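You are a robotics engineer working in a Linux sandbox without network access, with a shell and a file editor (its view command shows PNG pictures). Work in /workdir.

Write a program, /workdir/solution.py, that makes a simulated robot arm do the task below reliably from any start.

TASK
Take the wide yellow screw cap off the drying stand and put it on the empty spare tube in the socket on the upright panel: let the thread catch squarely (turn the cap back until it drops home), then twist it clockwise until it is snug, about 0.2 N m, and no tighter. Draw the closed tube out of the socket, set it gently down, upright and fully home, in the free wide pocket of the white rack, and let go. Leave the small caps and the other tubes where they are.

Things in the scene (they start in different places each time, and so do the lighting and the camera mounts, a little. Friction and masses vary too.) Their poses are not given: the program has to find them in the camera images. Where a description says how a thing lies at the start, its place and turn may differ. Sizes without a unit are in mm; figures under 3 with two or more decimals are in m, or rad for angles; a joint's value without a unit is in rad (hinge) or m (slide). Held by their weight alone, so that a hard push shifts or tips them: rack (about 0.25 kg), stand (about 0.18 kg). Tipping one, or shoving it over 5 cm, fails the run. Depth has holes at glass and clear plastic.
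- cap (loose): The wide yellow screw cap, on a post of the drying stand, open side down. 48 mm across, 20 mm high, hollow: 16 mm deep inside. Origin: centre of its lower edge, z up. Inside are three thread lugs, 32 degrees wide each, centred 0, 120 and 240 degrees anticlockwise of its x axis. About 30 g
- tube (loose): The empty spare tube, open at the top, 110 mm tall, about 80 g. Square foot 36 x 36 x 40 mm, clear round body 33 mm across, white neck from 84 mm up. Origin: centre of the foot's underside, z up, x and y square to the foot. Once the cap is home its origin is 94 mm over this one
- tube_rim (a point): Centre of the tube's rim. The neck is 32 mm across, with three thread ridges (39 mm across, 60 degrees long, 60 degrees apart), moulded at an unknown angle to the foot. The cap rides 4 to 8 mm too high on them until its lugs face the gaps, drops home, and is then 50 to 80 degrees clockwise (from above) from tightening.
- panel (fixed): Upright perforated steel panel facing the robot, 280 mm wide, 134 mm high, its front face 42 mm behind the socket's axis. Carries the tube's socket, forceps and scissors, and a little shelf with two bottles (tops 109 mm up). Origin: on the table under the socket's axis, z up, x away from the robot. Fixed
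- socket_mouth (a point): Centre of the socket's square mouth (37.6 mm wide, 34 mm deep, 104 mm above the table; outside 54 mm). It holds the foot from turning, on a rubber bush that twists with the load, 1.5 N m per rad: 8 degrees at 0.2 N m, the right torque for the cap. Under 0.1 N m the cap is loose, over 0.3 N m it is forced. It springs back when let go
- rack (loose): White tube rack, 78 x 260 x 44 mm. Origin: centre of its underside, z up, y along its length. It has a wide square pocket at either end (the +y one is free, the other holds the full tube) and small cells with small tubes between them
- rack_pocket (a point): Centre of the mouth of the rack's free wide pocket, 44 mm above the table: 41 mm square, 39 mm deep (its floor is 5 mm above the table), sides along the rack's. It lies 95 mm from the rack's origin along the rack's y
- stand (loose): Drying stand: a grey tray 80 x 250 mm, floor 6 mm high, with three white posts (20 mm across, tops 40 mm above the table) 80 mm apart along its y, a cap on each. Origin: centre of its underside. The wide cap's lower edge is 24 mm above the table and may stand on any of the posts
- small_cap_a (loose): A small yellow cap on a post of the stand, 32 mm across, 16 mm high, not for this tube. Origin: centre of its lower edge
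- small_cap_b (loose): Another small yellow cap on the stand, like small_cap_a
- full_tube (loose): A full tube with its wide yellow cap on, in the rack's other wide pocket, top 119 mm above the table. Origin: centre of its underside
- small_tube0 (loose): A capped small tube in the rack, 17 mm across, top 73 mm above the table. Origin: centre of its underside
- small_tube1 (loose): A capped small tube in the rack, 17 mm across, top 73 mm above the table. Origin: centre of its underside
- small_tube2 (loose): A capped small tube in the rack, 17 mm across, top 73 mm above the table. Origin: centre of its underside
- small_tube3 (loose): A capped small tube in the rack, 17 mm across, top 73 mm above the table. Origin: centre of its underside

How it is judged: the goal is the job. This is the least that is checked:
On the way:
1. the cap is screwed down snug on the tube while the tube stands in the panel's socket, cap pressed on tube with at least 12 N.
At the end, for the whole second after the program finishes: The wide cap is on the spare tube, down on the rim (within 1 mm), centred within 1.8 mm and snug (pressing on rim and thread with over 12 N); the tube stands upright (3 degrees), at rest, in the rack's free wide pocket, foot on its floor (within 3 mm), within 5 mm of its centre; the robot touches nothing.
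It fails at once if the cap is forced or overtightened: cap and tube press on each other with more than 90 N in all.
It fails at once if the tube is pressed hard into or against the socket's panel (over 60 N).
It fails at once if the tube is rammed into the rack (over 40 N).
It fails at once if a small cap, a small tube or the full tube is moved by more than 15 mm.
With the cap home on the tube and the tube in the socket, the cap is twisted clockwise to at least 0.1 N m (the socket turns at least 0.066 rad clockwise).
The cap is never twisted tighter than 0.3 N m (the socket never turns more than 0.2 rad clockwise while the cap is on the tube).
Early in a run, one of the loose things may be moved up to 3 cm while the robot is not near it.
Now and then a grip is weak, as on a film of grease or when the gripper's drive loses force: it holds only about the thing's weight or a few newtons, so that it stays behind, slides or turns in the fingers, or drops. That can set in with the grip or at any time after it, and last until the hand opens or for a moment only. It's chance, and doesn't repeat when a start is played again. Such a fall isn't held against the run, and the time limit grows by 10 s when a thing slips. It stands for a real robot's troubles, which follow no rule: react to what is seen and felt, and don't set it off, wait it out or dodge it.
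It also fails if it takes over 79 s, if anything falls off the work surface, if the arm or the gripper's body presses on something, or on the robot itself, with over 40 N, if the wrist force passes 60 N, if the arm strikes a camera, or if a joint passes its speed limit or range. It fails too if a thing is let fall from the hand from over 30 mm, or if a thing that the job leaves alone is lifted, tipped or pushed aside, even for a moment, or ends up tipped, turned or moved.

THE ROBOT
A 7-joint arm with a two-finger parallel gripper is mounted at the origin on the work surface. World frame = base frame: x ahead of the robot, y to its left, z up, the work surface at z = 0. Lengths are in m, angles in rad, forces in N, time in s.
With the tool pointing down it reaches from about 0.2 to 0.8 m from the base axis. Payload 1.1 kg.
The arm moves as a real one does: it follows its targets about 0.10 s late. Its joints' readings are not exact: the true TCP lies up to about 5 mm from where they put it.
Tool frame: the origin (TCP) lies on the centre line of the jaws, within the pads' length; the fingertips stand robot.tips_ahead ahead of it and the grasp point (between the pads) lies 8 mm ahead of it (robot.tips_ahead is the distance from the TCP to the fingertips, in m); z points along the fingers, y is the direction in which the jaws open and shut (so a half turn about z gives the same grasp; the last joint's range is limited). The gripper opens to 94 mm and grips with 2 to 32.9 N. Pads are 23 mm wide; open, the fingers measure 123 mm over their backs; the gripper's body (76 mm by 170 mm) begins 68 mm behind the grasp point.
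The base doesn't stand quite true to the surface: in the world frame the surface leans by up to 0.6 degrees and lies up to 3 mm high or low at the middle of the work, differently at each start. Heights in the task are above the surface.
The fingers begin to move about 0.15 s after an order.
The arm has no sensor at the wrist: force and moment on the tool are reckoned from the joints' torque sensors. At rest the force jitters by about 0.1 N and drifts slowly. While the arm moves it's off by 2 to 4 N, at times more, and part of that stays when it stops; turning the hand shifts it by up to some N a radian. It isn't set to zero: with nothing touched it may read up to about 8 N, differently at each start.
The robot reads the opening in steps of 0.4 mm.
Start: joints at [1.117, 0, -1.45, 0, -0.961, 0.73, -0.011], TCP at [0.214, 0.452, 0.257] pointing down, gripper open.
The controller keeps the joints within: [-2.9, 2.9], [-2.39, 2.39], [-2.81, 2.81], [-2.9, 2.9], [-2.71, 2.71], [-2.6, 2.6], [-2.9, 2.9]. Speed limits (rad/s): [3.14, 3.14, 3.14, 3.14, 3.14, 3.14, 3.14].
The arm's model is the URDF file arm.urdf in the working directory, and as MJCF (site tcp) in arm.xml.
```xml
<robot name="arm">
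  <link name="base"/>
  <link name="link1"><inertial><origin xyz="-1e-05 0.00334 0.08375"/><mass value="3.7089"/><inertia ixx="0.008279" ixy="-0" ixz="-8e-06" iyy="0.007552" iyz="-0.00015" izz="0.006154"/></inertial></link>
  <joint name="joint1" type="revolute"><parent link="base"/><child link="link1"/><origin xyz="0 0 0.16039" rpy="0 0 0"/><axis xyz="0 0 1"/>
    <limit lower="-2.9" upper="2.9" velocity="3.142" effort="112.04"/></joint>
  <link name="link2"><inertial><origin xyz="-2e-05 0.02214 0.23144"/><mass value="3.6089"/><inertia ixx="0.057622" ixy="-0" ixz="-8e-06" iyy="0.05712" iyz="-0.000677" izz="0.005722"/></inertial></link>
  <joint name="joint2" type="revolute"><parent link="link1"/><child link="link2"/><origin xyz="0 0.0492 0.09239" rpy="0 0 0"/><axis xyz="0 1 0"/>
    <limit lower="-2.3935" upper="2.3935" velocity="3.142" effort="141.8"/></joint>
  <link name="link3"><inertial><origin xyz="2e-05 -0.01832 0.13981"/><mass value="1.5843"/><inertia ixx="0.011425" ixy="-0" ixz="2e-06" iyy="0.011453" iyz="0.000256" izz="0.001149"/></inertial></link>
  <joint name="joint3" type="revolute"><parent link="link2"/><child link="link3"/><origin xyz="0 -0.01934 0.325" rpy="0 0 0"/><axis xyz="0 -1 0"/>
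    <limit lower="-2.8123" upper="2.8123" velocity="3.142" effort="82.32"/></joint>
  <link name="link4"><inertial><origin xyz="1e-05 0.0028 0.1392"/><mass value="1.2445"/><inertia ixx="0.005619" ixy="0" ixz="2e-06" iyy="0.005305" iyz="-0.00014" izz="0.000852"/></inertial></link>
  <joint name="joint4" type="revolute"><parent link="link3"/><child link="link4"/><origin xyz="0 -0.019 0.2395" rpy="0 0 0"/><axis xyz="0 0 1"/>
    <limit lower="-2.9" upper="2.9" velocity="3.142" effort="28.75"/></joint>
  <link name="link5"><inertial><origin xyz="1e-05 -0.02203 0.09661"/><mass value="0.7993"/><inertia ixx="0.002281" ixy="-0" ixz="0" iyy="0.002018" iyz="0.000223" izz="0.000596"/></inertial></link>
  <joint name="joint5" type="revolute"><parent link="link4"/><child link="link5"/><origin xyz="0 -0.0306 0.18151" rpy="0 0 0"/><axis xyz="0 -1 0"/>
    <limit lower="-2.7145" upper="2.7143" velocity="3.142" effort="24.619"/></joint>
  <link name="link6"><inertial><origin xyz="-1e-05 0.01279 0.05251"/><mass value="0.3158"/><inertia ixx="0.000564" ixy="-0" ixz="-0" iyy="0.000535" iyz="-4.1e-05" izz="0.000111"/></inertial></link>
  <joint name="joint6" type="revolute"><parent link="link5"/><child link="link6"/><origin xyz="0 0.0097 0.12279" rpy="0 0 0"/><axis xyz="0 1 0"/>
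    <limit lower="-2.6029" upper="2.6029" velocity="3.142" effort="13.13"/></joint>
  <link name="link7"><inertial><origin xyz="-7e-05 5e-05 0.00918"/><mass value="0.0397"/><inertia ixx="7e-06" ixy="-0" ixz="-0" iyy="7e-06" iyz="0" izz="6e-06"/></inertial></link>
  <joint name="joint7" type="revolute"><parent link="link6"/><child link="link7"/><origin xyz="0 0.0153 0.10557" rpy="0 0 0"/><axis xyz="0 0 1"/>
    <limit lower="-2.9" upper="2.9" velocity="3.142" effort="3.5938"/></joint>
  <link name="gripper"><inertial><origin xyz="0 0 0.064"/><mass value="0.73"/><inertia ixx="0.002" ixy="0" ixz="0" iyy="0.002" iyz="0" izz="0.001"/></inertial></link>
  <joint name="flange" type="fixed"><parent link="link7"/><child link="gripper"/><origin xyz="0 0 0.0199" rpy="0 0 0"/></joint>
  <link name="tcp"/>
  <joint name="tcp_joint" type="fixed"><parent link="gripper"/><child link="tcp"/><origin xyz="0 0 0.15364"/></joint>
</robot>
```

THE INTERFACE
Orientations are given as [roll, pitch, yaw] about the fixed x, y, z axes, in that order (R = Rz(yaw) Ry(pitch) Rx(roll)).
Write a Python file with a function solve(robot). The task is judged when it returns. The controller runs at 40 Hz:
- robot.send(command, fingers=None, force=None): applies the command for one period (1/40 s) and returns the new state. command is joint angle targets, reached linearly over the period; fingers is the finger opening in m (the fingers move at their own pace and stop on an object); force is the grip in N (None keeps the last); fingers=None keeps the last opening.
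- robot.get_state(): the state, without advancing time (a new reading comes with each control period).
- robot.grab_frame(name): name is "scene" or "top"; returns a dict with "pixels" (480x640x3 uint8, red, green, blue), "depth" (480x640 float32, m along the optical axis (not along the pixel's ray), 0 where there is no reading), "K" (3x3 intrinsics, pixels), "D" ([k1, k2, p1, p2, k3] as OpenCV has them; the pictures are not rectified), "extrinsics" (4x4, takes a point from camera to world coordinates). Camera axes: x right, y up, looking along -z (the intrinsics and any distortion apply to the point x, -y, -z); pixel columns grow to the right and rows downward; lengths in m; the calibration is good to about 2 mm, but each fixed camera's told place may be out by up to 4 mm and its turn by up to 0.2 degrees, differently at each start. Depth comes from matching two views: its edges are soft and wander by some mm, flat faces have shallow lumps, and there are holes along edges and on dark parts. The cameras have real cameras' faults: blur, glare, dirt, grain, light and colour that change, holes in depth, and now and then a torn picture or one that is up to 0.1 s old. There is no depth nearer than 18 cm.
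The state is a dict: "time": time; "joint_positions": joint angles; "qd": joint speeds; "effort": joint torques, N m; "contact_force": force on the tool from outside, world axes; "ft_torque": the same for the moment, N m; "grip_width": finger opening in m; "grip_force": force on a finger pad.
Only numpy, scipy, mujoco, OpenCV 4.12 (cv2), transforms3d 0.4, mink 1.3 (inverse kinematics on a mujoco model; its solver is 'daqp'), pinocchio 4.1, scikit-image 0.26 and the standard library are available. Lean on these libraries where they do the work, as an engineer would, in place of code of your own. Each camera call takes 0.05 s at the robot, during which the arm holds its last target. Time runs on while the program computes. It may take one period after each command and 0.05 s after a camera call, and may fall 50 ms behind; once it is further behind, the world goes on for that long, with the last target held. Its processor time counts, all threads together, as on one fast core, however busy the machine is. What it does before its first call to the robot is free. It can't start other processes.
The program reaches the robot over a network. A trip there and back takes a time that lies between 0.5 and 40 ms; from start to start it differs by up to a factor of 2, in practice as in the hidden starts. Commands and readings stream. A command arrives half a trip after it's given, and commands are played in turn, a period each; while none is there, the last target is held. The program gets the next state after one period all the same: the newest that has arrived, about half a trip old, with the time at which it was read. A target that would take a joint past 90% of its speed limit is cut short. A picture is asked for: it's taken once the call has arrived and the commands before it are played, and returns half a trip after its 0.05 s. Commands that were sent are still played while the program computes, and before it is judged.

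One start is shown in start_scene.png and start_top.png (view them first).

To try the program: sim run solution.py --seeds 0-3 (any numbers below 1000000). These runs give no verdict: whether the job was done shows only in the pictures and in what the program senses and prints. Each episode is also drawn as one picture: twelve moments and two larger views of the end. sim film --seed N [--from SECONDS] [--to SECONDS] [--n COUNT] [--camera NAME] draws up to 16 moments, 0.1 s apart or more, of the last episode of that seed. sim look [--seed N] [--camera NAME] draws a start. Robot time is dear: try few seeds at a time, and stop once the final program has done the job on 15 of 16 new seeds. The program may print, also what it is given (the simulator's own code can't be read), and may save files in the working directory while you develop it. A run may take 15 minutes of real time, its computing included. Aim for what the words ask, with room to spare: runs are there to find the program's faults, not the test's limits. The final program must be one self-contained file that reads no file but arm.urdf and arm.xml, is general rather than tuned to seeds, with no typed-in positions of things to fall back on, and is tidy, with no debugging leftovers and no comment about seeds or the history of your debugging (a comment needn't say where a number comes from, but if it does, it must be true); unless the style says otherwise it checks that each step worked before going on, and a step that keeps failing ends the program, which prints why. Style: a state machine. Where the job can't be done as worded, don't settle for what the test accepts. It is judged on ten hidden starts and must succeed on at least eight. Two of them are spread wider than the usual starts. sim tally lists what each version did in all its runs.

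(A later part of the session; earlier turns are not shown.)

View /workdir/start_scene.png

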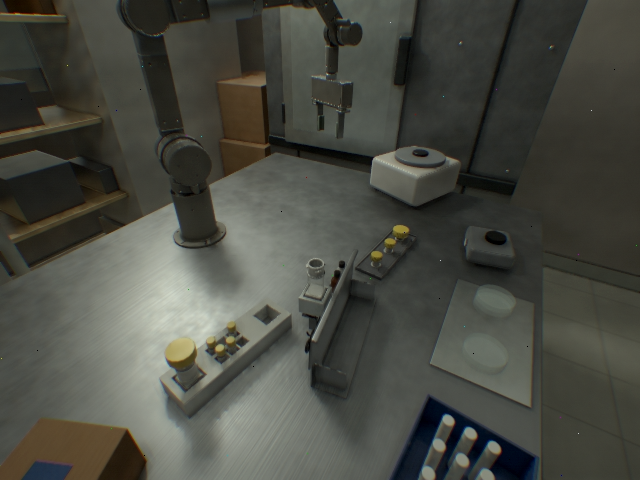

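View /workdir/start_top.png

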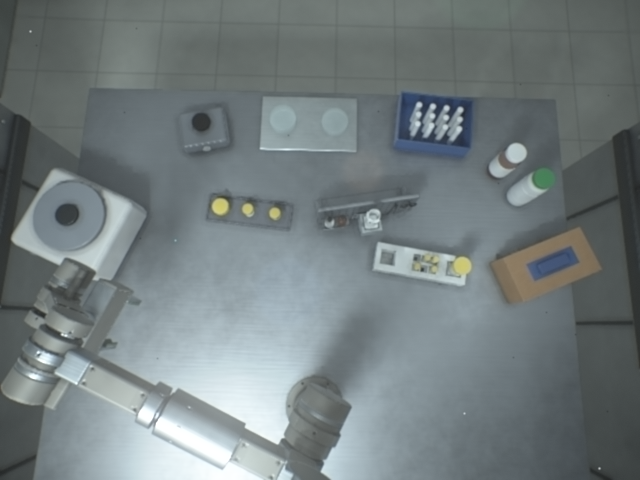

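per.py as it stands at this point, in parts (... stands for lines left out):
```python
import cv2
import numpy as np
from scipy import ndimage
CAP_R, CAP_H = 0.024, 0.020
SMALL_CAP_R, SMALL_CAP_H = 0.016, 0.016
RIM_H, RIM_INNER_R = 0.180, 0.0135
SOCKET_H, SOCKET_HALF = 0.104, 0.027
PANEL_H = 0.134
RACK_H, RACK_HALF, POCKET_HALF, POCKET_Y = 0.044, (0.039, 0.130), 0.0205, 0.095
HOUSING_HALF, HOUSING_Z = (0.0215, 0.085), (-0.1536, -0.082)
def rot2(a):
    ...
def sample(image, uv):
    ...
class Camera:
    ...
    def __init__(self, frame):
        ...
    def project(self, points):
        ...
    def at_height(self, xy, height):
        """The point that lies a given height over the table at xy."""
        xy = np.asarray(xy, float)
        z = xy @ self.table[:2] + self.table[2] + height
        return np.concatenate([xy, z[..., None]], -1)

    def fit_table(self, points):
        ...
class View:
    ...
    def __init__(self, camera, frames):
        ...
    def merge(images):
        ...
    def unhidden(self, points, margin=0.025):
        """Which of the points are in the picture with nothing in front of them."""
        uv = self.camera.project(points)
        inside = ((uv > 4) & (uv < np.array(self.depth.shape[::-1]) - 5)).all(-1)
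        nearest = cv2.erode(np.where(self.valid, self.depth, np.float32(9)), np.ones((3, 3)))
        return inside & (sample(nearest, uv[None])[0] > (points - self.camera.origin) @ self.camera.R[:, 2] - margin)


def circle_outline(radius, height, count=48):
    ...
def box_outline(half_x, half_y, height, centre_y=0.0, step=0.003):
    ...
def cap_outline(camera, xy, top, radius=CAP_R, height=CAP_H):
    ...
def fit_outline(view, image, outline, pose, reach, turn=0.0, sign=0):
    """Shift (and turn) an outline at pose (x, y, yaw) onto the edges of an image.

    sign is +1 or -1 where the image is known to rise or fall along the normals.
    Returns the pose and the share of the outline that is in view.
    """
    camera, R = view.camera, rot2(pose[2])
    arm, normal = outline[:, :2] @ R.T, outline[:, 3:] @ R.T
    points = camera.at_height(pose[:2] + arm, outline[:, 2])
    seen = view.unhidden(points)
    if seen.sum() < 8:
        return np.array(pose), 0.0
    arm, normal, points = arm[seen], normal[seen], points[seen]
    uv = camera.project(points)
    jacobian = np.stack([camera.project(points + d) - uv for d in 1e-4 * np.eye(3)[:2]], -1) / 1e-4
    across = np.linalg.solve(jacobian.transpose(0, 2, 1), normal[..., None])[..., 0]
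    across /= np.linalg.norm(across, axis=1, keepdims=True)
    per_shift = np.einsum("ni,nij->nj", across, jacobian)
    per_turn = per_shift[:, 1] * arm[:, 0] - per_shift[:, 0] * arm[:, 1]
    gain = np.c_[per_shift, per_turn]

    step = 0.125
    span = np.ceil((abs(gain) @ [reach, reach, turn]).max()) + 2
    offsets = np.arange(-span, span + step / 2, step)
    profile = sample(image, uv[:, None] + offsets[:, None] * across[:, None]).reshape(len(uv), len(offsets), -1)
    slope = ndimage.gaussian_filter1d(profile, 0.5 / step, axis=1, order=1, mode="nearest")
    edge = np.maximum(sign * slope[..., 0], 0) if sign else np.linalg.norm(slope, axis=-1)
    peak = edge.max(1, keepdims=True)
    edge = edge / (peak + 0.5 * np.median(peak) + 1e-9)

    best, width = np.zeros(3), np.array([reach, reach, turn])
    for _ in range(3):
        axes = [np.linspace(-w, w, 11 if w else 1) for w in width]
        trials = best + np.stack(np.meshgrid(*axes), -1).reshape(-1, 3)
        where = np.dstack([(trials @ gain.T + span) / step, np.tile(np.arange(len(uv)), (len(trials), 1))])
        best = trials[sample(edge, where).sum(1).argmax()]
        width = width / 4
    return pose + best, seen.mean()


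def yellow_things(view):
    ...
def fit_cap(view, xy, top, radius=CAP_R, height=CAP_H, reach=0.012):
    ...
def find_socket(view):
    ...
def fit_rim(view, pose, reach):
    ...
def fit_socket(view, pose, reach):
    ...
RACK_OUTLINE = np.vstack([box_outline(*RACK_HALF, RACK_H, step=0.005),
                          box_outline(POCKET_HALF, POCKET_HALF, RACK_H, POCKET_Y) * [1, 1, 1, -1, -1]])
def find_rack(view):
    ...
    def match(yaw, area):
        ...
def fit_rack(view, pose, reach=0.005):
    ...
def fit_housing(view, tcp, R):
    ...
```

```bash
cd /workdir; cat > solution.py <<'E'
"""Screw the wide yellow cap onto the spare tube, then stand the tube in the rack.

The top camera finds the things and the scene camera is the frame they are measured in: before each
fine move it also measures the gripper's housing, which cancels the errors of the arm and of the
camera mounts. Contacts and the cap's torque are felt. The job is a state machine (class Job).
"""
from collections import Counter, deque

import cv2
import mink
import mujoco
import numpy as np
from scipy import ndimage, optimize

PERIOD = 1 / 40

# The things. Lengths in m, heights over the table.
CAP_R, CAP_H, CAP_ON_STAND_H = 0.024, 0.020, 0.044
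SMALL_CAP_R, SMALL_CAP_H = 0.016, 0.016
RIM_H, RIM_MID_R, CAP_HOME_H = 0.180, 0.0143, 0.184
CLOSED_TUBE_H = 0.114
SOCKET_H, SOCKET_STIFFNESS, SOCKET_PLAY = 0.104, 1.5, 0.045
PANEL_H, PANEL_BEHIND = 0.134, 0.045
RACK_H, RACK_HALF = 0.044, (0.039, 0.130)
POCKET_HALF, POCKET_Y, POCKET_FLOOR_H = 0.0205, 0.095, 0.005

# The hand, in the tool frame.
HOUSING_HALF, HOUSING_Z = (0.0215, 0.085), (-0.1536, -0.082)
WRIST_LIMIT = 2.8
OPENING, GRIP_FORCE = 0.074, 30.0

SNUG_TORQUE = 0.2
TRAVEL_H = 0.235


class StepFailed(Exception):
    """A step did not work; `state` is where to go on from, or None if nothing can be done."""

    def __init__(self, why, state=None):
        super().__init__(why)
        self.state = state


class GripLost(Exception):
    """The fingers have closed on nothing while they should be holding the cap."""


def rot2(angle):
    return np.array([[np.cos(angle), -np.sin(angle)], [np.sin(angle), np.cos(angle)]])


def bearing(xy):
    return np.arctan2(xy[1], xy[0])


# ---------------------------------------------------------------- cameras

def sample(image, uv):
    """Bilinear samples of an image at the pixel positions uv (rows x columns x 2)."""
    uv = uv.astype(np.float32)
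    return cv2.remap(image, uv[..., 0], uv[..., 1], cv2.INTER_LINEAR, borderMode=cv2.BORDER_REPLICATE)


class Camera:
    """A fixed camera, and the table plane as that camera sees it."""

    def __init__(self, frame):
        self.K, self.D = np.asarray(frame["K"], float), np.asarray(frame["D"], float)
        pose = np.asarray(frame["extrinsics"], float)
        self.R, self.origin = pose[:3, :3] * [1, -1, -1], pose[:3, 3]
        size = frame["depth"].shape[::-1]
        x, y = cv2.initInverseRectificationMap(self.K, self.D, np.eye(3), np.eye(3), size, cv2.CV_32FC1)
        self.rays = (np.dstack([x, y, np.ones_like(x)]) @ self.R.T).astype(np.float32)
        self.table = None

    def project(self, points):
        """As cv2.projectPoints, without the Jacobians that make it slow on large grids."""
        local = (np.asarray(points, float) - self.origin) @ self.R
        xy = local[..., :2] / local[..., 2:]
        r2 = (xy ** 2).sum(-1, keepdims=True)
        k1, k2, p1, p2, k3 = self.D
        xy = xy * (1 + r2 * (k1 + r2 * (k2 + r2 * k3)) + 2 * (xy @ [p2, p1])[..., None]) + r2 * [p2, p1]
        return xy * np.diag(self.K)[:2] + self.K[:2, 2]

    def at_height(self, xy, height):
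        """The point that lies a given height over the table at xy."""
        xy = np.asarray(xy, float)
        z = xy @ self.table[:2] + self.table[2] + height
        return np.concatenate([xy, z[..., None]], -1)

    def fit_table(self, points):
        design = np.c_[points[:, :2], np.ones(len(points))]
        keep = abs(points[:, 2]) < 0.02
        for tolerance in (0.008, 0.005, 0.004, 0.004):
            self.table = np.linalg.lstsq(design[keep], points[keep, 2], rcond=None)[0]
            keep = abs(design @ self.table - points[:, 2]) < tolerance


class View:
    """A few frames of one camera, merged into colour, 3D points and height over the table."""

    def __init__(self, camera, frames):
        self.camera = camera
        pixels = np.array([f["pixels"] for f in frames])
        self.rgb = (pixels.sum(0, dtype=np.float32) - pixels.max(0) - pixels.min(0)) / (len(frames) - 2)
        depths = np.array([f["depth"] for f in frames], np.float32)
        count = (depths > 0).sum(0, dtype=np.float32)
        self.valid = count > len(frames) / 2
        self.depth = np.where(self.valid, depths.sum(0) / np.maximum(count, 1), 0)
        self.points = camera.rays * self.depth[..., None] + camera.origin.astype(np.float32)
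        x, y, z = self.points.transpose(2, 0, 1)
        self.bench = self.valid & (x > 0.12) & (x < 0.8) & (abs(y) < 0.7)
        if camera.table is None:
            camera.fit_table(self.points[self.bench & (x < 0.7)][::7].astype(float))
        slope_x, slope_y, level = camera.table.astype(np.float32)
        self.height = np.where(self.valid, z - slope_x * x - slope_y * y - level, np.float32(np.nan))
        grey = np.median(self.rgb[::8, ::8][(self.bench & (abs(self.height) < 0.005))[::8, ::8]], 0)
        r, g, b = (self.rgb * (grey.mean() / grey)).transpose(2, 0, 1)
        self.chroma = (r + g) / 2 - b
        self.yellow = self.bench & (np.minimum(r, g) - b > 0.12 * (np.maximum(r, g) + 10))

    def unhidden(self, points):
        """Which of the points are in the picture with nothing in front of them."""
        uv = self.camera.project(points)
        inside = ((uv > 4) & (uv < np.array(self.depth.shape[::-1]) - 5)).all(-1)
        nearest = cv2.erode(np.where(self.valid, self.depth, np.float32(9)), np.ones((3, 3)))
        return inside & (sample(nearest, uv[None])[0] > (points - self.camera.origin) @ self.camera.R[:, 2] - 0.025)


# ---------------------------------------------------------------- measuring things

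def circle_outline(radius, height):
    """An outline's rows are x, y, height and the x, y of the edge's normal."""
    angle = np.linspace(0, 2 * np.pi, 48, endpoint=False)
    normal = np.c_[np.cos(angle), np.sin(angle)]
    return np.c_[radius * normal, np.full(len(angle), height), normal]


def box_outline(half_x, half_y, height, step):
    xs, ys = (np.linspace(step - half, half - step, int(2 * half / step)) for half in (half_x, half_y))
    return np.array([(side * half_x, y, height, side, 0) for side in (-1, 1) for y in ys]
                    + [(x, side * half_y, height, 0, side) for side in (-1, 1) for x in xs])


RACK_OUTLINE = np.vstack([box_outline(*RACK_HALF, RACK_H, 0.005),
                          box_outline(POCKET_HALF, POCKET_HALF, RACK_H, 0.003) + [0, POCKET_Y, 0, 0, 0]])


def grid_search(score, width):
    """The best offset within +-width by a coarse-to-fine search; score takes rows of offsets."""
    best, width = np.zeros(len(width)), np.array(width)
    for _ in range(3):
        axes = [np.linspace(-w, w, 11 if w else 1) for w in width]
        trials = best + np.stack(np.meshgrid(*axes), -1).reshape(-1, len(width))
        best, width = trials[score(trials).argmax()], width / 4
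    return best


def fit_outline(view, image, outline, pose, reach, turn=0.0, falling=False):
    """Shift and turn an outline from pose (x, y, yaw) onto the edges of an image.

    With `falling`, only edges where the image falls outwards count.
    Returns the pose and the share of the outline that is in view.
    """
    camera, R = view.camera, rot2(pose[2])
    lever, normal = outline[:, :2] @ R.T, outline[:, 3:] @ R.T
    points = camera.at_height(pose[:2] + lever, outline[:, 2])
    seen = view.unhidden(points)
    if seen.sum() < 8:
        return pose, 0.0
    lever, normal, points = lever[seen], normal[seen], points[seen]
    uv = camera.project(points)
    jacobian = np.stack([camera.project(points + d) - uv for d in 1e-4 * np.eye(3)[:2]], -1) / 1e-4
    across = np.linalg.solve(jacobian.transpose(0, 2, 1), normal[..., None])[..., 0]
    across /= np.linalg.norm(across, axis=1, keepdims=True)
    per_shift = np.einsum("ni,nij->nj", across, jacobian)
    pixels_per_move = np.c_[per_shift, per_shift[:, 1] * lever[:, 0] - per_shift[:, 0] * lever[:, 1]]

    step, width = 0.125, [reach, reach, turn]
    span = np.ceil((abs(pixels_per_move) @ width).max()) + 2
    offsets = np.arange(-span, span + step / 2, step)
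    profile = sample(image, uv[:, None] + offsets[:, None] * across[:, None]).reshape(len(uv), len(offsets), -1)
    slope = ndimage.gaussian_filter1d(profile, 0.5 / step, axis=1, order=1, mode="nearest")
    edge = np.maximum(-slope[..., 0], 0) if falling else np.linalg.norm(slope, axis=-1)
    peak = edge.max(1, keepdims=True)
    edge = edge / (peak + 0.5 * np.median(peak) + 1e-9)

    def score(moves):
        columns = (moves @ pixels_per_move.T + span) / step
        return sample(edge, np.dstack([columns, np.broadcast_to(np.arange(len(uv)), columns.shape)])).sum(1)

    return pose + grid_search(score, width), seen.mean()


def yellow_things(view):
    """The yellow blobs in the top camera's view: (xy, top height, width) of each."""
    labels, _ = ndimage.label(view.yellow & (view.height > 0.008) & (view.height < 0.2))
    things = []
    for index, box in enumerate(ndimage.find_objects(labels), 1):
        blob = labels[box] == index
        if blob.sum() < 30:
            continue
        blob &= view.chroma[box] > 0.45 * np.percentile(view.chroma[box][blob], 90)
        top = np.percentile(view.height[box][blob], 75)
        blob &= view.height[box] > top - 0.012
        width = 2 * np.sqrt(blob.sum() / np.pi) * np.median(view.depth[box][blob]) / view.camera.K[0, 0]
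        things.append((view.points[box][blob][:, :2].mean(0).astype(float), float(top), float(width)))
    return things


def fit_cap(view, xy, top, radius=CAP_R, height=CAP_H, reach=0.008):
    """Centre of an upright cap whose top is at a known height, and the share of it in view."""
    silhouette = circle_outline(radius, top)
    silhouette[silhouette[:, 3:] @ (view.camera.origin[:2] - xy) > 0, 2] -= height
    pose, _ = fit_outline(view, view.chroma, silhouette, np.r_[xy, 0], reach, falling=True)
    pose, seen = fit_outline(view, view.rgb, circle_outline(radius - 0.0007, top), pose, 0.003)
    return pose[:2], seen


def cap_top_near(view, xy, top, reach):
    """Rough centre and height of a cap's top face within `reach` of where it is expected, or None."""
    near = view.yellow & (abs(view.height - top) < reach)
    points, heights = view.points[near][:, :2], view.height[near]
    near = np.linalg.norm(points - xy, axis=1) < CAP_R + reach
    if near.sum() < 15:
        return None
    points, heights = points[near], heights[near]
    face = abs(heights - np.percentile(heights, 75)) < 0.004
    centre = points[face].mean(0)
    inner = face & (np.linalg.norm(points - centre, axis=1) < 0.016)
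    return (centre.astype(float), float(np.median(heights[inner]))) if inner.sum() > 5 else None


def neck_points(view):
    return view.bench & (abs(view.height - (RIM_H - 0.008)) < 0.014)


def find_socket(view):
    """Rough socket centre and the panel's yaw: a lone neck in front of a long top edge."""
    ridge = view.points[view.bench & (abs(view.height - (PANEL_H - 0.003)) < 0.008)][:, :2]
    necks = neck_points(view)
    labels, _ = ndimage.label(ndimage.binary_dilation(necks, iterations=2))
    best, most = None, 60
    for index, box in enumerate(ndimage.find_objects(labels), 1):
        neck = view.points[box][(labels[box] == index) & necks[box]][:, :2]
        if len(neck) < 25 or neck.std(0).max() > 0.02:
            continue
        centre = neck.mean(0).astype(float)
        near = ridge[abs(np.linalg.norm(ridge - centre, axis=1) - 0.095) < 0.055] - centre
        if len(near) < most:
            continue
        dx, dy, *through = cv2.fitLine((near * 1000).astype(np.float32), cv2.DIST_HUBER, 2, 0.01, 0.001).ravel()
        behind = np.array([dy, -dx], float)
        behind *= np.sign(behind @ through)
        support = (abs(near @ behind - PANEL_BEHIND) < 0.012).sum()
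        if support > most:
            best, most = (centre, bearing(behind)), support
    return best


def fit_rim(view, xy):
    """Centre of the tube's rim near xy: a ring brighter than what lies inside and around it."""
    neck = view.points[neck_points(view)][:, :2]
    neck = neck[np.linalg.norm(neck - xy, axis=1) < 0.04]
    if len(neck) < 20:
        return None
    centre, ring = neck.mean(0).astype(float), circle_outline(1, 0)[:, :2]
    green = np.ascontiguousarray(view.rgb[..., 1])

    def score(moves):
        inside, on, outside = (
            sample(green, view.camera.project(view.camera.at_height(centre + moves[:, None] + radius * ring, RIM_H)))
            for radius in RIM_MID_R + np.array([-0.004, 0, 0.004]))
        return (np.cbrt(on - inside) + 0.5 * np.cbrt(on - outside)).sum(1)

    return centre + grid_search(score, [0.006, 0.006])


def find_rack(view):
    """Rough pose of the rack, by matching its top face to what is seen at that height, or None."""
    cell, half = 0.004, 38
    grid = np.stack(np.meshgrid(np.arange(0.05, 0.85, cell), np.arange(-0.75, 0.75, cell), indexing="ij"), -1)
    height = sample(view.height, view.camera.project(view.camera.at_height(grid, RACK_H)))
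    evidence = (abs(height - RACK_H) < 0.009).astype(np.float32) - (height < RACK_H - 0.016)
    axis = np.arange(-half, half + 1) * cell
    patch = np.stack(np.meshgrid(axis, axis, indexing="ij"), -1)

    def match(yaw, area):
        local = patch @ rot2(yaw)
        outside = np.maximum((abs(local) - RACK_HALF).max(-1), POCKET_HALF - abs(local - [0, POCKET_Y]).max(-1))
        template = (np.clip(-outside / cell, -1, 1) * (outside < 0.02)).astype(np.float32)
        _, score, _, (j, i) = cv2.minMaxLoc(cv2.matchTemplate(area, template, cv2.TM_CCORR))
        return score / abs(template).sum(), i, j, yaw

    _, i, j, yaw = max(match(yaw, evidence) for yaw in np.radians(np.arange(-90, 90, 9)))
    i, j = max(i - 6, 0), max(j - 6, 0)
    area = evidence[i:i + len(axis) + 12, j:j + len(axis) + 12]
    score, di, dj, yaw = max(match(yaw + flip + turn, area)
                             for flip in (0, np.pi) for turn in np.radians(np.arange(-7, 8)))
    return np.r_[grid[i + di + half, j + dj + half], yaw] if score > 0.45 else None


def fit_rack(view, pose, reach=0.005):
    return fit_outline(view, view.rgb, RACK_OUTLINE, pose, reach, turn=0.02)


def rack_point(pose, y):
    return pose[:2] + rot2(pose[2]) @ [0, y]


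def fit_housing(view, tcp, R, shift):
    """Improve `shift`, the hand's seen place less its place by the joints, from the housing's faces.

    Returns the shift and whether both upright faces were seen.
    """
    centre = tcp + R @ [0, 0, np.mean(HOUSING_Z)]
    half = np.r_[HOUSING_HALF, np.ptp(HOUSING_Z) / 2]
    near = view.valid & (abs(view.points[..., 2] - centre[2]) < 0.06)
    points = (view.points[near] - centre) @ R
    points = points[abs(points).max(1) < 0.11]
    side, shift, seen = np.sign((view.camera.origin - centre) @ R), shift @ R, np.zeros(3, bool)
    for band, margin in ((0.018, 0.013), (0.008, 0.008), (0.005, 0.008), (0.005, 0.008)):
        for axis in range(3):
            local = points - shift
            gap = local[:, axis] - side[axis] * half[axis]
            face = (abs(gap) < band) & np.delete(abs(local) < half - margin, axis, 1).all(1)
            face &= abs(local[:, 1]) > 0.025  # leaves out the wrist and the bracket
            seen[axis] = face.sum() > 10
            if seen[axis]:
                shift[axis] += np.median(gap[face])
    return R @ shift, seen[:2].all()


class Registration:
    """The small similarity transform that takes the top camera's xy to the scene camera's."""

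    def __init__(self, in_top, in_scene):
        a, b = np.array(in_top) @ [1, 1j], np.array(in_scene) @ [1, 1j]
        self.pivot = a.mean()

        def residuals(p):
            self.shift, self.twist = p[0] + 1j * p[1], p[2] + 1j * p[3]
            error = self.apply(a) - b
            return np.r_[error.real / 0.0008, error.imag / 0.0008, p[2:] / 0.005]

        start = np.r_[np.median((b - a).real), np.median((b - a).imag), 0, 0]
        residuals(optimize.least_squares(residuals, start, loss="soft_l1", x_scale=0.001).x)

    def apply(self, z):
        return z + self.shift + self.twist * (z - self.pivot)

    def point(self, xy):
        z = self.apply(xy @ [1, 1j])
        return np.stack([z.real, z.imag], -1)

    def pose(self, pose):
        return np.r_[self.point(pose[:2]), pose[2] + self.twist.imag]


# ---------------------------------------------------------------- the arm

def pointing_down(yaw):
    c, s = np.cos(yaw), np.sin(yaw)
    return np.array([[c, s, 0], [s, -c, 0], [0, 0, -1.0]])


def yaw_range(xy):
    """The hand's yaws, not wrapped, that the last joint allows at xy."""
    return bearing(xy) - np.pi + np.array([-WRIST_LIMIT, WRIST_LIMIT])


class Arm:
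    """Cartesian moves of the hand. Positions are in the scene camera's frame: joints' TCP + `shift`."""

    def __init__(self, robot):
        model = mujoco.MjModel.from_xml_path("arm.xml")
        self.target, self.actual = mink.Configuration(model), mink.Configuration(model)
        self.task = mink.FrameTask("tcp", "site", position_cost=1.0, orientation_cost=0.5, lm_damping=1e-3)
        self.posture = mink.PostureTask(model, cost=3e-3 * np.array([0, 0, 0, 1, 1, 1, 0]))
        self.limits = [mink.ConfigurationLimit(model)]
        self.robot, self.state = robot, robot.get_state()
        joints = np.array(self.state["joint_positions"])
        self.target.update(joints)
        self.posture.set_target(joints)
        self.shift = np.zeros(3)
        self.goal, R = self.pose_by_joints()
        self.yaw = joints[0] - joints[6] - np.pi
        self.holding = False
        self.felt = deque(maxlen=40)

    def pose_by_joints(self):
        self.actual.update(np.array(self.state["joint_positions"]))
        pose = self.actual.get_transform_frame_to_world("tcp", "site")
        return pose.translation().copy(), pose.rotation().as_matrix()

    def position(self):
        return self.pose_by_joints()[0] + self.shift

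    def actual_yaw(self):
        return self.yaw + np.angle(np.exp(1j * (bearing(self.pose_by_joints()[1][:, 0]) - self.yaw)))

    def correct(self, shift):
        """Take a new calibration without moving."""
        self.goal, self.shift = self.goal + shift - self.shift, shift

    def push(self, samples=2):
        """The upward force on the hand, not zeroed."""
        return np.mean([force for force, _ in list(self.felt)[-samples:]])

    def torque(self, samples=3):
        """The anticlockwise torque on the hand, not zeroed."""
        return np.mean([torque for _, torque in list(self.felt)[-samples:]])

    def step(self, move=(0, 0, 0), turn=0.0, fingers=None, force=None):
        """One control period, in which the target moves and turns by the given amounts."""
        self.goal, self.yaw = self.goal + move, self.yaw + turn
        rotation = mink.SO3.from_matrix(pointing_down(self.yaw))
        self.task.set_target(mink.SE3.from_rotation_and_translation(rotation, self.goal - self.shift))
        for _ in range(2):
            change = mink.solve_ik(self.target, [self.task, self.posture], 1.0, "daqp", limits=self.limits)
            self.target.integrate_inplace(change, 1.0)
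        self.state = self.robot.send(self.target.q, fingers, force)
        self.felt.append((self.state["contact_force"][2], self.state["ft_torque"][2]))
        if self.holding and self.state["grip_width"] < 2 * CAP_R - 0.008:
            self.holding = False
            raise GripLost

    def wait(self, seconds):
        for _ in range(round(seconds / PERIOD)):
            self.step()

    def move(self, position, yaw=None, speed=0.35):
        """A minimum-jerk move that swings round the base rather than cutting across it."""
        def polar(p, yaw):
            return np.array([np.hypot(p[0], p[1]), bearing(p), p[2], yaw])

        start, end = polar(self.goal, self.yaw), polar(position, self.yaw if yaw is None else yaw)
        _, swing, _, turn = end - start
        duration = 0.4 + max(np.linalg.norm(position - self.goal) / speed, abs(turn - swing) / 1.3, abs(swing))
        for u in np.linspace(0, 1, round(duration / PERIOD) + 1)[1:]:
            radius, angle, z, yaw = start + (end - start) * u ** 3 * (10 - 15 * u + 6 * u * u)
            self.step(np.array([radius * np.cos(angle), radius * np.sin(angle), z]) - self.goal, yaw - self.yaw)

    def move_to_z(self, z, speed=0.25):
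        self.move(np.r_[self.goal[:2], z], speed=speed)

    def settle(self, timeout=0.8):
        """Wait until the hand has caught up with its target."""
        self.wait(0.2)
        for _ in range(round(timeout / PERIOD)):
            if np.linalg.norm(self.position() - self.goal) < 0.0007:
                break
            self.step()

    def lower(self, z, speed, limit, zero):
        """Go down to z unless the force rises `limit` over `zero` first; says whether it did."""
        while self.position()[2] > z + 0.0005:
            if self.push() - zero > limit:
                return True
            if self.goal[2] < z - 0.004:
                break
            self.step((0, 0, -speed * PERIOD))
        return False

    def stop_pressing(self):
        self.goal = np.r_[self.goal[:2], self.position()[2]]

    def set_fingers(self, opening):
        """Open or close, and wait until the fingers have stopped."""
        self.holding = False
        self.step(fingers=opening, force=GRIP_FORCE)
        widths = deque(maxlen=5)
        self.wait(0.25)
        for _ in range(60):
            self.step()
            widths.append(self.state["grip_width"])
            if len(widths) == widths.maxlen and np.ptp(widths) < 0.0005:
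                break

    def grip_cap(self):
        """Close the fingers; says whether they hold something as wide as the cap."""
        self.set_fingers(0.0)
        self.holding = abs(self.state["grip_width"] - 2 * CAP_R) < 0.003
        return self.holding


# ---------------------------------------------------------------- the job

class Job:
    """The state machine. Each state is a method that returns the next state or raises StepFailed."""

    TRIES = 4

    def __init__(self, robot):
        self.robot, self.arm = robot, Arm(robot)
        self.cameras = {}
        self.registration = None
        self.obstacles = np.empty((0, 3))   # x, y, height
        self.cap_xy = self.cap_top = None
        self.rim_xy = self.panel_yaw = self.rack = None
        self.cap_in_hand = np.zeros(3)      # centre of the cap's top, in the tool frame
        self.foot_yaw_in_hand = None        # the foot's yaw less the hand's
        self.foot_yaw = None
        self.push_zero = 0.0
        self.snug = False

    def run(self):
        state, failures = self.survey, Counter()
        while state:
            self.say(state.__name__)
            try:
                state = state()
                continue
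            except GripLost:
                failure = StepFailed("the cap slipped out of the fingers", self.find_lost)
            except StepFailed as error:
                failure = error
            self.say(f"{state.__name__} failed: {failure}")
            failures[state.__name__] += 1
            if failure.state is None or failures[state.__name__] >= self.TRIES:
                self.say(f"giving up: {failure}")
                return
            state = failure.state
        self.say("done")

    def say(self, text):
        print(f"{self.arm.state['time']:5.1f} s  {text}")

    # ---- helpers

    def look(self, name, count=4):
        frames = [self.robot.grab_frame(name) for _ in range(count)]
        if name not in self.cameras:
            self.cameras[name] = Camera(frames[0])
        return View(self.cameras[name], frames)

    def point(self, xy, height):
        return self.cameras["scene"].at_height(xy, height)

    def height_of(self, point):
        return point[2] - self.point(point[:2], 0)[2]

    def hand_for_cap(self, xy, top, yaw):
        """Where the TCP must be for the held cap's top to be at xy and that height."""
        return self.point(xy, top) - pointing_down(yaw) @ self.cap_in_hand

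    def held_cap(self):
        """Centre and top height of the held cap, going by the arm."""
        top = self.arm.position() + pointing_down(self.arm.yaw) @ self.cap_in_hand
        return top[:2], self.height_of(top)

    def rise(self, height=TRAVEL_H):
        if self.height_of(self.arm.goal) < height - 0.003:
            self.arm.move_to_z(self.point(self.arm.goal[:2], height)[2])

    def viewing_yaws(self, xy):
        """Yaws at which the scene camera sees two faces of the housing and between the fingers."""
        low, high = yaw_range(xy)
        towards = bearing(self.cameras["scene"].origin[:2] - xy)
        yaws = (towards + np.pi * np.arange(-3, 3)[:, None] + np.radians([-35, 35])).ravel()
        return yaws[(yaws > low) & (yaws < high)]

    def clearance(self, xy, tcp_height, yaw):
        """How far the open hand stays from the other things when it comes down at xy."""
        local = (self.obstacles[:, :2] - xy) @ pointing_down(yaw)[:2, :2]
        others = np.linalg.norm(local, axis=1) > CAP_R + 0.009
        parts = [((0, 0), (0.024, 0.087), 0.06), ((-0.04, 0), (0.02, 0.018), 0.055),
                 ((0, 0), (0.013, OPENING / 2 + 0.016), -self.robot.tips_ahead)]
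        least = 0.02
        for centre, half, underside in parts:
            tall = local[others & (self.obstacles[:, 2] > tcp_height + underside - 0.003)]
            least = np.linalg.norm(np.maximum(abs(tall - centre) - half, 0), axis=1).min(initial=least)
        return least

    def clearest_yaw(self, xy, tcp_height, yaws, preferred):
        """Of the yaws that the wrist allows, the one with room to spare that is nearest the preferred."""
        low, high = yaw_range(xy)
        return max((yaw for yaw in yaws if low < yaw < high),
                   key=lambda yaw: self.clearance(xy, tcp_height, yaw) - 0.002 * abs(yaw - preferred))

    def note_obstacles(self, top):
        tall = top.bench & (top.height > 0.016) & (top.height < 0.2)
        self.obstacles = np.c_[self.registration.point(top.points[tall][:, :2]), top.height[tall]]

    def calibrate_hand(self):
        """Measure where the hand really is; returns the scene camera's view."""
        self.arm.settle()
        scene = self.look("scene")
        self.arm.step()
        shift, seen = fit_housing(scene, *self.arm.pose_by_joints(), self.arm.shift)
        self.say(f"DBG shift {shift*1e3} {seen}")
        if seen and np.linalg.norm(shift) < 0.025:
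            self.arm.correct(shift)
        else:
            self.say("the hand is hidden from the camera: keeping the last calibration")
        return scene

    def check_held_cap(self, scene):
        """See that the cap sits in the fingers as it was gripped, and allow for it if it has slid."""
        xy, top = self.held_cap()
        found = cap_top_near(scene, xy, top, 0.025)
        if found is None:
            self.say("the held cap is hidden from the camera")
            return
        slid = abs(found[1] - top) > 0.003
        seen_top = found[1] if slid else top
        seen_xy, share = fit_cap(scene, xy, seen_top)
        self.say(f"DBG held dz {(found[1]-top)*1e3:.1f} dxy(tool) {(seen_xy-xy)@pointing_down(self.arm.yaw)[:2,:2]*1e3} {share:.2f}")
        error = np.r_[seen_xy - xy, seen_top - top] @ pointing_down(self.arm.yaw)
        if slid or (share > 0.4 and abs(error[0]) > 0.003):
            self.say(f"the cap has moved {1000 * np.linalg.norm(error):.0f} mm in the fingers")
            self.cap_in_hand = self.cap_in_hand + error * [share > 0.4, 0, 1]

    def measure_rack(self, top, scene):
        """The rack's pose from both cameras, or None if too little of it is in view."""
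        rough = find_rack(top)
        if rough is None:
            return None
        pose, share = fit_rack(top, rough)
        if share < 0.45:
            return None
        pose = self.registration.pose(pose)
        second, share = fit_rack(scene, pose, 0.003)
        self.say(f"DBG rack T-S {(rack_point(pose,POCKET_Y)-rack_point(second,POCKET_Y))*1e3} {share:.2f}")
        return (pose + second) / 2 if share > 0.6 else pose

    def update_rack(self, top, scene):
        """Keep the first, unobstructed measurement unless the rack has been moved since."""
        pose = self.measure_rack(top, scene)
        if pose is not None:
            moved = np.linalg.norm(rack_point(pose, POCKET_Y) - rack_point(self.rack, POCKET_Y))
            self.say(f"DBG rack moved {moved*1e3:.1f}")
            if moved > 0.002 or abs(np.sin(pose[2] - self.rack[2])) > 0.02:
                self.say(f"the rack has moved {1000 * moved:.0f} mm")
                self.rack = pose

    def wide_caps(self, top):
        """The wide caps in the top view, other than the full tube's: (xy, top height) of each."""
        full_tube = rack_point(self.rack, -POCKET_Y)
        things = [(self.registration.point(xy), xy, height) for xy, height, width in yellow_things(top)
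                  if 0.038 < width < 0.06]
        return [(xy, height) for placed, xy, height in things
                if height < 0.1 or np.linalg.norm(placed - full_tube) > 0.04]

    def follow_press(self, press):
        """The vertical step that keeps the cap pressed down with about `press` newtons."""
        speed = 0.0025 * (self.arm.push() - self.push_zero - press)
        return 0, 0, np.clip(speed, -0.02, 0.03) * PERIOD

    # ---- states

    def survey(self):
        """Find the tube, the rack and the caps, and tie the two cameras together."""
        top, scene = self.look("top", 5), self.look("scene", 5)
        socket, rack = find_socket(top), find_rack(top)
        if socket is None or rack is None:
            raise StepFailed("the tube or the rack is not in sight", self.survey)
        rim_in_top, self.rim_xy = fit_rim(top, socket[0]), fit_rim(scene, socket[0])
        if self.rim_xy is None:
            raise StepFailed("the scene camera does not see the tube's rim", self.survey)

        pairs, offset = [(rim_in_top, self.rim_xy)], self.rim_xy - rim_in_top
        rack, _ = fit_rack(top, rack)
        rack_in_scene, share = fit_rack(scene, rack + np.r_[offset, 0], 0.006)
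        if share > 0.6:
            pairs += [(rack_point(rack, y), rack_point(rack_in_scene, y)) for y in (POCKET_Y, -POCKET_Y)]
        for xy, height, width in yellow_things(top):
            if abs(height - CAP_ON_STAND_H) < 0.008 and 0.024 < width < 0.06:
                size = (CAP_R, CAP_H) if width > 0.038 else (SMALL_CAP_R, SMALL_CAP_H)
                in_top, _ = fit_cap(top, xy, CAP_ON_STAND_H, *size)
                in_scene, share = fit_cap(scene, in_top + offset, CAP_ON_STAND_H, *size)
                if share > 0.8:
                    pairs.append((in_top, in_scene))
        self.registration = Registration(*zip(*pairs))
        self.say(f"DBG reg {[((self.registration.point(a)-b)*1e3).round(1).tolist() for a,b in pairs]}")

        self.panel_yaw = self.registration.pose(np.r_[socket])[2]
        self.rack = self.measure_rack(top, scene)
        if self.rack is None or not self.wide_caps(top):
            raise StepFailed("the rack or the wide cap is not in sight", self.survey)
        self.cap_xy = self.registration.point(self.wide_caps(top)[0][0])
        return self.find_cap

    def find_cap(self):
        """Look at the cap again from close by, with the arm to one side of the top camera's line of sight."""
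        side = bearing(self.cap_xy)
        vantage = rot2(np.copysign(np.clip(0.75 - abs(side), 0, 0.25), side)) @ self.cap_xy
        yaw = min(self.viewing_yaws(self.cap_xy), key=lambda yaw: abs(yaw - np.mean(yaw_range(self.cap_xy))))
        self.rise()
        self.arm.step(fingers=OPENING)
        self.arm.move(self.point(vantage, TRAVEL_H), yaw)
        self.arm.wait(0.1)
        top = self.look("top")
        caps = self.wide_caps(top)
        if not caps:
            raise StepFailed("the wide cap is not in sight", self.find_lost)
        xy, height = caps[0]
        self.cap_top = CAP_ON_STAND_H if abs(height - CAP_ON_STAND_H) < 0.007 else height
        self.cap_xy = self.registration.point(fit_cap(top, xy, self.cap_top)[0])
        self.note_obstacles(top)
        return self.pick_cap

    def pick_cap(self):
        """Centre the hand on the cap, come down round it and grip it."""
        arm, tips = self.arm, self.robot.tips_ahead
        grip_h = max(self.cap_top - CAP_H - 0.006, 0.004) + tips
        hover_h = self.cap_top + tips + 0.025
        yaw = self.clearest_yaw(self.cap_xy, hover_h, self.viewing_yaws(self.cap_xy), arm.yaw)
        while self.clearance(self.cap_xy, hover_h, yaw) < 0.015 and hover_h < TRAVEL_H:
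            hover_h += 0.02
        arm.move(self.point(self.cap_xy, TRAVEL_H), yaw)
        arm.move(self.point(self.cap_xy, hover_h))
        scene = self.calibrate_hand()

        found = cap_top_near(scene, self.cap_xy, self.cap_top, 0.03)
        if found is not None:
            xy, share = fit_cap(scene, found[0], self.cap_top, reach=0.012)
            self.say(f"DBG cap S-T {(xy-self.cap_xy)*1e3} {share:.2f} {found[1]*1e3:.1f}")
            if share > 0.6 and np.linalg.norm(xy - self.cap_xy) > 0.006:
                raise StepFailed("the cap has been moved", self.find_cap)

        yaw = self.clearest_yaw(self.cap_xy, grip_h, arm.yaw + np.radians(np.arange(-180, 180, 10)), arm.yaw)
        self.say(f"DBG clearance {self.clearance(self.cap_xy, grip_h, yaw)} turn {yaw-arm.yaw}")
        arm.move(self.point(self.cap_xy, self.cap_top + tips + 0.012), yaw)
        arm.wait(0.1)
        if arm.lower(self.point(self.cap_xy, grip_h + 0.003)[2], 0.04, 7, arm.push(4)):
            raise StepFailed("the fingers met something on the way down", self.find_cap)
        arm.move(self.point(self.cap_xy, grip_h))
        if not arm.grip_cap():
            arm.set_fingers(OPENING)
            raise StepFailed("the fingers did not close on the cap", self.find_cap)
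        self.cap_in_hand = np.array([0, 0, self.height_of(arm.position()) - self.cap_top])
        return self.bring_cap

    def bring_cap(self):
        """Carry the cap to just over the tube's rim."""
        arm = self.arm
        self.rise()
        yaw = min(self.viewing_yaws(self.rim_xy), key=lambda yaw: abs(yaw - (yaw_range(self.rim_xy)[0] + 2.2)))
        arm.move(self.point(self.rim_xy, TRAVEL_H), yaw)
        arm.move(self.hand_for_cap(self.rim_xy, RIM_H + CAP_H + 0.018, yaw))
        self.check_held_cap(self.calibrate_hand())
        arm.move(self.hand_for_cap(self.rim_xy, RIM_H + CAP_H + 0.005, yaw))
        return self.lower_cap

    def lower_cap(self):
        """Lower the cap over the neck until it rests on the thread or on the rim."""
        arm = self.arm
        for offset in search_pattern(0.0025):
            arm.move(self.hand_for_cap(self.rim_xy + offset, RIM_H + CAP_H + 0.003, arm.yaw))
            arm.wait(0.15)
            self.push_zero = arm.push(6)
            arm.lower(self.hand_for_cap(self.rim_xy, CAP_HOME_H - 0.004, arm.yaw)[2], 0.012, 4, self.push_zero)
            for _ in range(16):
                arm.step(self.follow_press(6))
            self.say(f"DBG rest {(self.held_cap()[1]-CAP_HOME_H)*1e3:.1f}")
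            if self.held_cap()[1] < CAP_HOME_H + 0.0105:
                return self.catch_thread
            self.say("the cap is standing on the rim: trying beside it")
            arm.move_to_z(arm.position()[2] + 0.006)
        raise StepFailed("the cap does not go over the neck", self.bring_cap)

    def catch_thread(self):
        """Press lightly and turn the cap back until it drops home."""
        arm = self.arm
        last_yaw, torque_zero = min(yaw_range(self.rim_xy)[1], arm.yaw + np.radians(170)), arm.torque(8)
        while self.held_cap()[1] > CAP_HOME_H + 0.002:
            if arm.yaw > last_yaw or torque_zero - arm.torque() > 0.22:
                raise StepFailed("the cap did not drop home", self.regrip_cap)
            riding = arm.push() - self.push_zero > 1.5
            arm.step(self.follow_press(6), np.radians(30 if riding else 6) * PERIOD)
        for _ in range(16):
            arm.step(self.follow_press(4))
        self.say(f"DBG home {(self.held_cap()[1]-CAP_HOME_H)*1e3:.1f}")
        return self.tighten

    def tighten(self):
        """Twist clockwise until the torque is snug, then let the socket's bush unwind."""
        arm = self.arm
        start = arm.yaw
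        last_yaw = max(yaw_range(self.rim_xy)[0], start - np.radians(115))
        free, zero = deque([arm.torque(8)] * 4, maxlen=50), arm.torque(8)
        while arm.torque() - zero < 0.07:
            if arm.yaw < last_yaw:
                raise StepFailed("the torque did not rise", self.regrip_cap)
            arm.step(self.follow_press(3), -np.radians(25 if start - arm.yaw < np.radians(35) else 16) * PERIOD)
            free.append(arm.torque(1))
            zero = np.median(free)
        onset = arm.actual_yaw()
        arm.wait(0.25)
        while arm.torque(5) - zero < SNUG_TORQUE - 0.015:
            if onset - arm.yaw > np.radians(14):
                raise StepFailed("the cap turns in the fingers", self.regrip_cap)
            arm.step(turn=-np.radians(4) * PERIOD)
        arm.wait(0.4)
        torque = arm.torque(10) - zero
        self.say(f"twisted to {torque:.3f} N m")
        self.say(f"DBG turned {np.degrees(start-onset):.1f} + {np.degrees(onset-arm.actual_yaw()):.1f}")
        arm.move(arm.goal, arm.actual_yaw() + torque / SOCKET_STIFFNESS + SOCKET_PLAY)
        arm.wait(0.3)
        self.say(f"DBG after unwind {arm.torque(6)-zero:.3f}")
        self.snug = True
        return self.regrip_cap

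    def regrip_cap(self):
        """Let go of the cap on the tube, see how high it sits, and take a fresh, centred grip."""
        arm = self.arm
        arm.stop_pressing()
        arm.set_fingers(OPENING)
        if self.snug:
            yaw = min(self.viewing_yaws(self.rim_xy), key=lambda yaw: abs(yaw - arm.yaw))
        else:
            yaw = min(self.viewing_yaws(self.rim_xy), key=lambda yaw: abs(yaw - (yaw_range(self.rim_xy)[0] + 2.2)))
        grip_h = CAP_HOME_H - CAP_H - 0.012 + self.robot.tips_ahead
        arm.move(self.point(self.rim_xy, grip_h), yaw)
        scene = self.calibrate_hand()
        found = cap_top_near(scene, self.rim_xy, CAP_HOME_H + 0.005, 0.02)
        if found is None:
            raise StepFailed("the cap is not on the tube", self.find_lost)
        home = found[1] < CAP_HOME_H + 0.0028
        xy, share = fit_cap(scene, self.rim_xy, CAP_HOME_H)
        self.say(f"DBG cap on tube dz {(found[1]-CAP_HOME_H)*1e3:.1f} dxy {(xy-self.rim_xy)*1e3} {share:.2f}")
        arm.move(self.point(self.rim_xy, grip_h))
        self.push_zero = arm.push(6)
        if not arm.grip_cap():
            raise StepFailed("the fingers did not close on the cap", self.regrip_cap)
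        self.cap_in_hand = np.array([0, 0, self.height_of(arm.position()) - (CAP_HOME_H if home else found[1])])
        if not home:
            self.snug = False
            return self.catch_thread
        return self.draw_tube if self.snug else self.tighten

    def draw_tube(self):
        """Check on the rack, then lift the closed tube straight out of the socket."""
        arm = self.arm
        top = self.look("top")
        self.update_rack(top, self.look("scene"))
        self.foot_yaw_in_hand = self.panel_yaw - arm.actual_yaw()
        zero, clear = arm.push(6), self.hand_for_cap(self.rim_xy, SOCKET_H + CLOSED_TUBE_H + 0.004, arm.yaw)[2]
        while arm.goal[2] < clear:
            if zero - arm.push() > 20:
                raise StepFailed("the tube is stuck in the socket", self.regrip_cap)
            arm.step((0, 0, 0.035 * PERIOD))
        arm.move(self.hand_for_cap(self.rim_xy, PANEL_H + CLOSED_TUBE_H + 0.015, arm.yaw))
        return self.bring_tube

    def bring_tube(self):
        """Carry the tube to just over the free pocket, its foot square to the pocket."""
        arm, pocket = self.arm, rack_point(self.rack, POCKET_Y)
        square = self.rack[2] - self.foot_yaw_in_hand + np.pi / 2 * np.arange(-12, 12)
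        grip_h = POCKET_FLOOR_H + CLOSED_TUBE_H + self.cap_in_hand[2]
        yaw = self.clearest_yaw(pocket, grip_h, square, arm.yaw)
        viewing = min(self.viewing_yaws(pocket), key=lambda viewing: abs(viewing - yaw))
        arm.move(np.r_[pocket, arm.goal[2]], viewing)
        arm.move(self.hand_for_cap(pocket, RACK_H + CLOSED_TUBE_H + 0.025, viewing))
        self.check_held_cap(self.calibrate_hand())
        arm.move(self.hand_for_cap(pocket, RACK_H + CLOSED_TUBE_H + 0.008, yaw), yaw)
        return self.insert_tube

    def insert_tube(self):
        """Lower the foot into the pocket until it stands on the floor."""
        arm, pocket = self.arm, rack_point(self.rack, POCKET_Y)

        def hand(xy, foot_height):
            return self.hand_for_cap(xy, foot_height + CLOSED_TUBE_H, arm.yaw)

        for offset in search_pattern(0.003):
            arm.move(hand(pocket + offset, RACK_H + 0.005))
            arm.wait(0.1)
            zero = arm.push(6)
            self.say(f"DBG err {(arm.position()-arm.goal)*1e3}")
            if not arm.lower(hand(pocket, RACK_H - 0.006)[2], 0.012, 3.5, zero):
                break
            self.say("the foot met the pocket's edge: trying beside it")
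            arm.move_to_z(arm.position()[2] + 0.006)
        else:
            raise StepFailed("the foot does not go into the pocket", None)
        if not arm.lower(hand(pocket, POCKET_FLOOR_H + 0.008)[2], 0.025, 6, zero):
            arm.lower(hand(pocket, POCKET_FLOOR_H - 0.005)[2], 0.008, 3, arm.push(8))
        self.say(f"DBG foot {(self.held_cap()[1]-CLOSED_TUBE_H-POCKET_FLOOR_H)*1e3:.1f}")
        if self.held_cap()[1] > POCKET_FLOOR_H + CLOSED_TUBE_H + 0.005:
            arm.move(hand(pocket, RACK_H + 0.008))
            raise StepFailed("the foot stuck above the pocket's floor", self.insert_tube)
        return self.let_go

    def let_go(self):
        """Open, back off, and see that the tube stands home in the pocket."""
        self.arm.stop_pressing()
        self.arm.set_fingers(OPENING)
        self.rise(0.2)
        scene, pocket = self.look("scene"), rack_point(self.rack, POCKET_Y)
        home = POCKET_FLOOR_H + CLOSED_TUBE_H
        found = cap_top_near(scene, pocket, home, 0.02)
        if found is None or abs(found[1] - home) > 0.005:
            raise StepFailed("the tube is not seen home in the pocket", self.find_lost)
        xy, share = fit_cap(scene, pocket, home)
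        self.say(f"DBG final dz {(found[1]-home)*1e3:.1f} dxy {(xy-pocket)*1e3} {share:.2f}")
        return None

    def find_lost(self):
        self.arm.set_fingers(OPENING)
        self.rise()
        raise StepFailed("lost", None)


def search_pattern(step):
    """No offset first, then a ring of offsets round it."""
    return [np.zeros(2)] + [rot2(angle) @ [step, 0] for angle in np.radians([0, 180, 60, 240, 120, 300])]


def solve(robot):
    Job(robot).run()
E
cat > dev.py <<'E'
import sys,pickle,os,numpy as np
sys.path.insert(0,'/workdir')
import solution as S
np.set_printoptions(precision=1,suppress=True)
def solve(robot):
    job=S.Job(robot);arm=job.arm;log=[];tag=[''];step=arm.step;say=job.say;look=job.look;n=[0];key=['']
    def st(*a,**k):
        try: step(*a,**k)
        finally: log.append(dict(arm.state,cmd=arm.goal.copy(),cyaw=arm.yaw,p=arm.position(),yaw=arm.actual_yaw(),tag=tag[0]))
    def sy(t):
        if ' ' not in t: tag[0]=t
        say(t)
    arm.step=st;job.say=sy
    try: job.run()
    finally:
        key='%d'%(abs(job.cameras['top'].origin[0])*1e6)
        pickle.dump(log,open(f'data/log_{key}.pkl','wb'));print('log',key)
E
sim run dev.py --seeds 3
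```

```text
seed 3: ran (38.58 s, 0.09 s of it while the program computed)
  peaks (forces smoothed over 0.04 s; joint_speed as a share of its limit): {'wrist_N': 9.14, 'joint_speed': 0.42}
  printed:
      0.0 s  survey
      0.0 s  DBG reg [[1.9, -0.2], [0.2, -0.2], [-1.2, 0.1], [-0.3, 0.5], [0.3, -0.1], [-0.3, 0.0]]
      0.0 s  DBG rack T-S [ 0.1 -0. ] 0.84
      0.0 s  find_cap
      3.6 s  pick_cap
      5.8 s  DBG shift [-3.  -0.1 -0.3] True
      5.8 s  DBG cap S-T [0.4 0. ] 0.92 44.4
      5.8 s  DBG clearance 0.008039866678626786 turn 0.17453292519943275
      8.3 s  bring_cap
     12.0 s  DBG shift [-3.  -2.8 -0.8] True
     12.0 s  DBG held dz -0.1 dxy(tool) [-2.9 -1.8] 0.77
     12.4 s  lower_cap
     15.1 s  DBG rest -0.7
     15.1 s  catch_thread
     15.5 s  DBG home -0.7
     15.5 s  tighten
     22.4 s  twisted to 0.197 N m
     22.4 s  DBG turned 82.0 + 8.7
     23.2 s  DBG after unwind -0.018
     23.2 s  regrip_cap
     25.4 s  DBG shift [-3.3 -2.8 -0.2] True
     25.4 s  DBG cap on tube dz 0.2 dxy [ 1.5 -1.9] 1.00
     26.3 s  draw_tube
     26.3 s  DBG rack T-S [ 5.1 -0.6] 0.19
     26.3 s  DBG rack moved 0.0
     28.5 s  bring_tube
     31.5 s  DBG shift [-0.6 -5.2  0.8] True
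     31.5 s  DBG held dz -4.3 dxy(tool) [0.6 3.5] 0.75
     31.5 s  the cap has moved 6 mm in the fingers
     32.0 s  insert_tube
     32.5 s  DBG err [-0.1 -0.  -0. ]
     35.7 s  DBG foot -2.7
     35.7 s  let_go
     37.0 s  DBG final dz -0.7 dxy [ 1.4 -2.2] 1.00
     37.0 s  done
    log 211210
seed 3 drawn, picture: /workdir/pics/film_15_3.png
1 run
```

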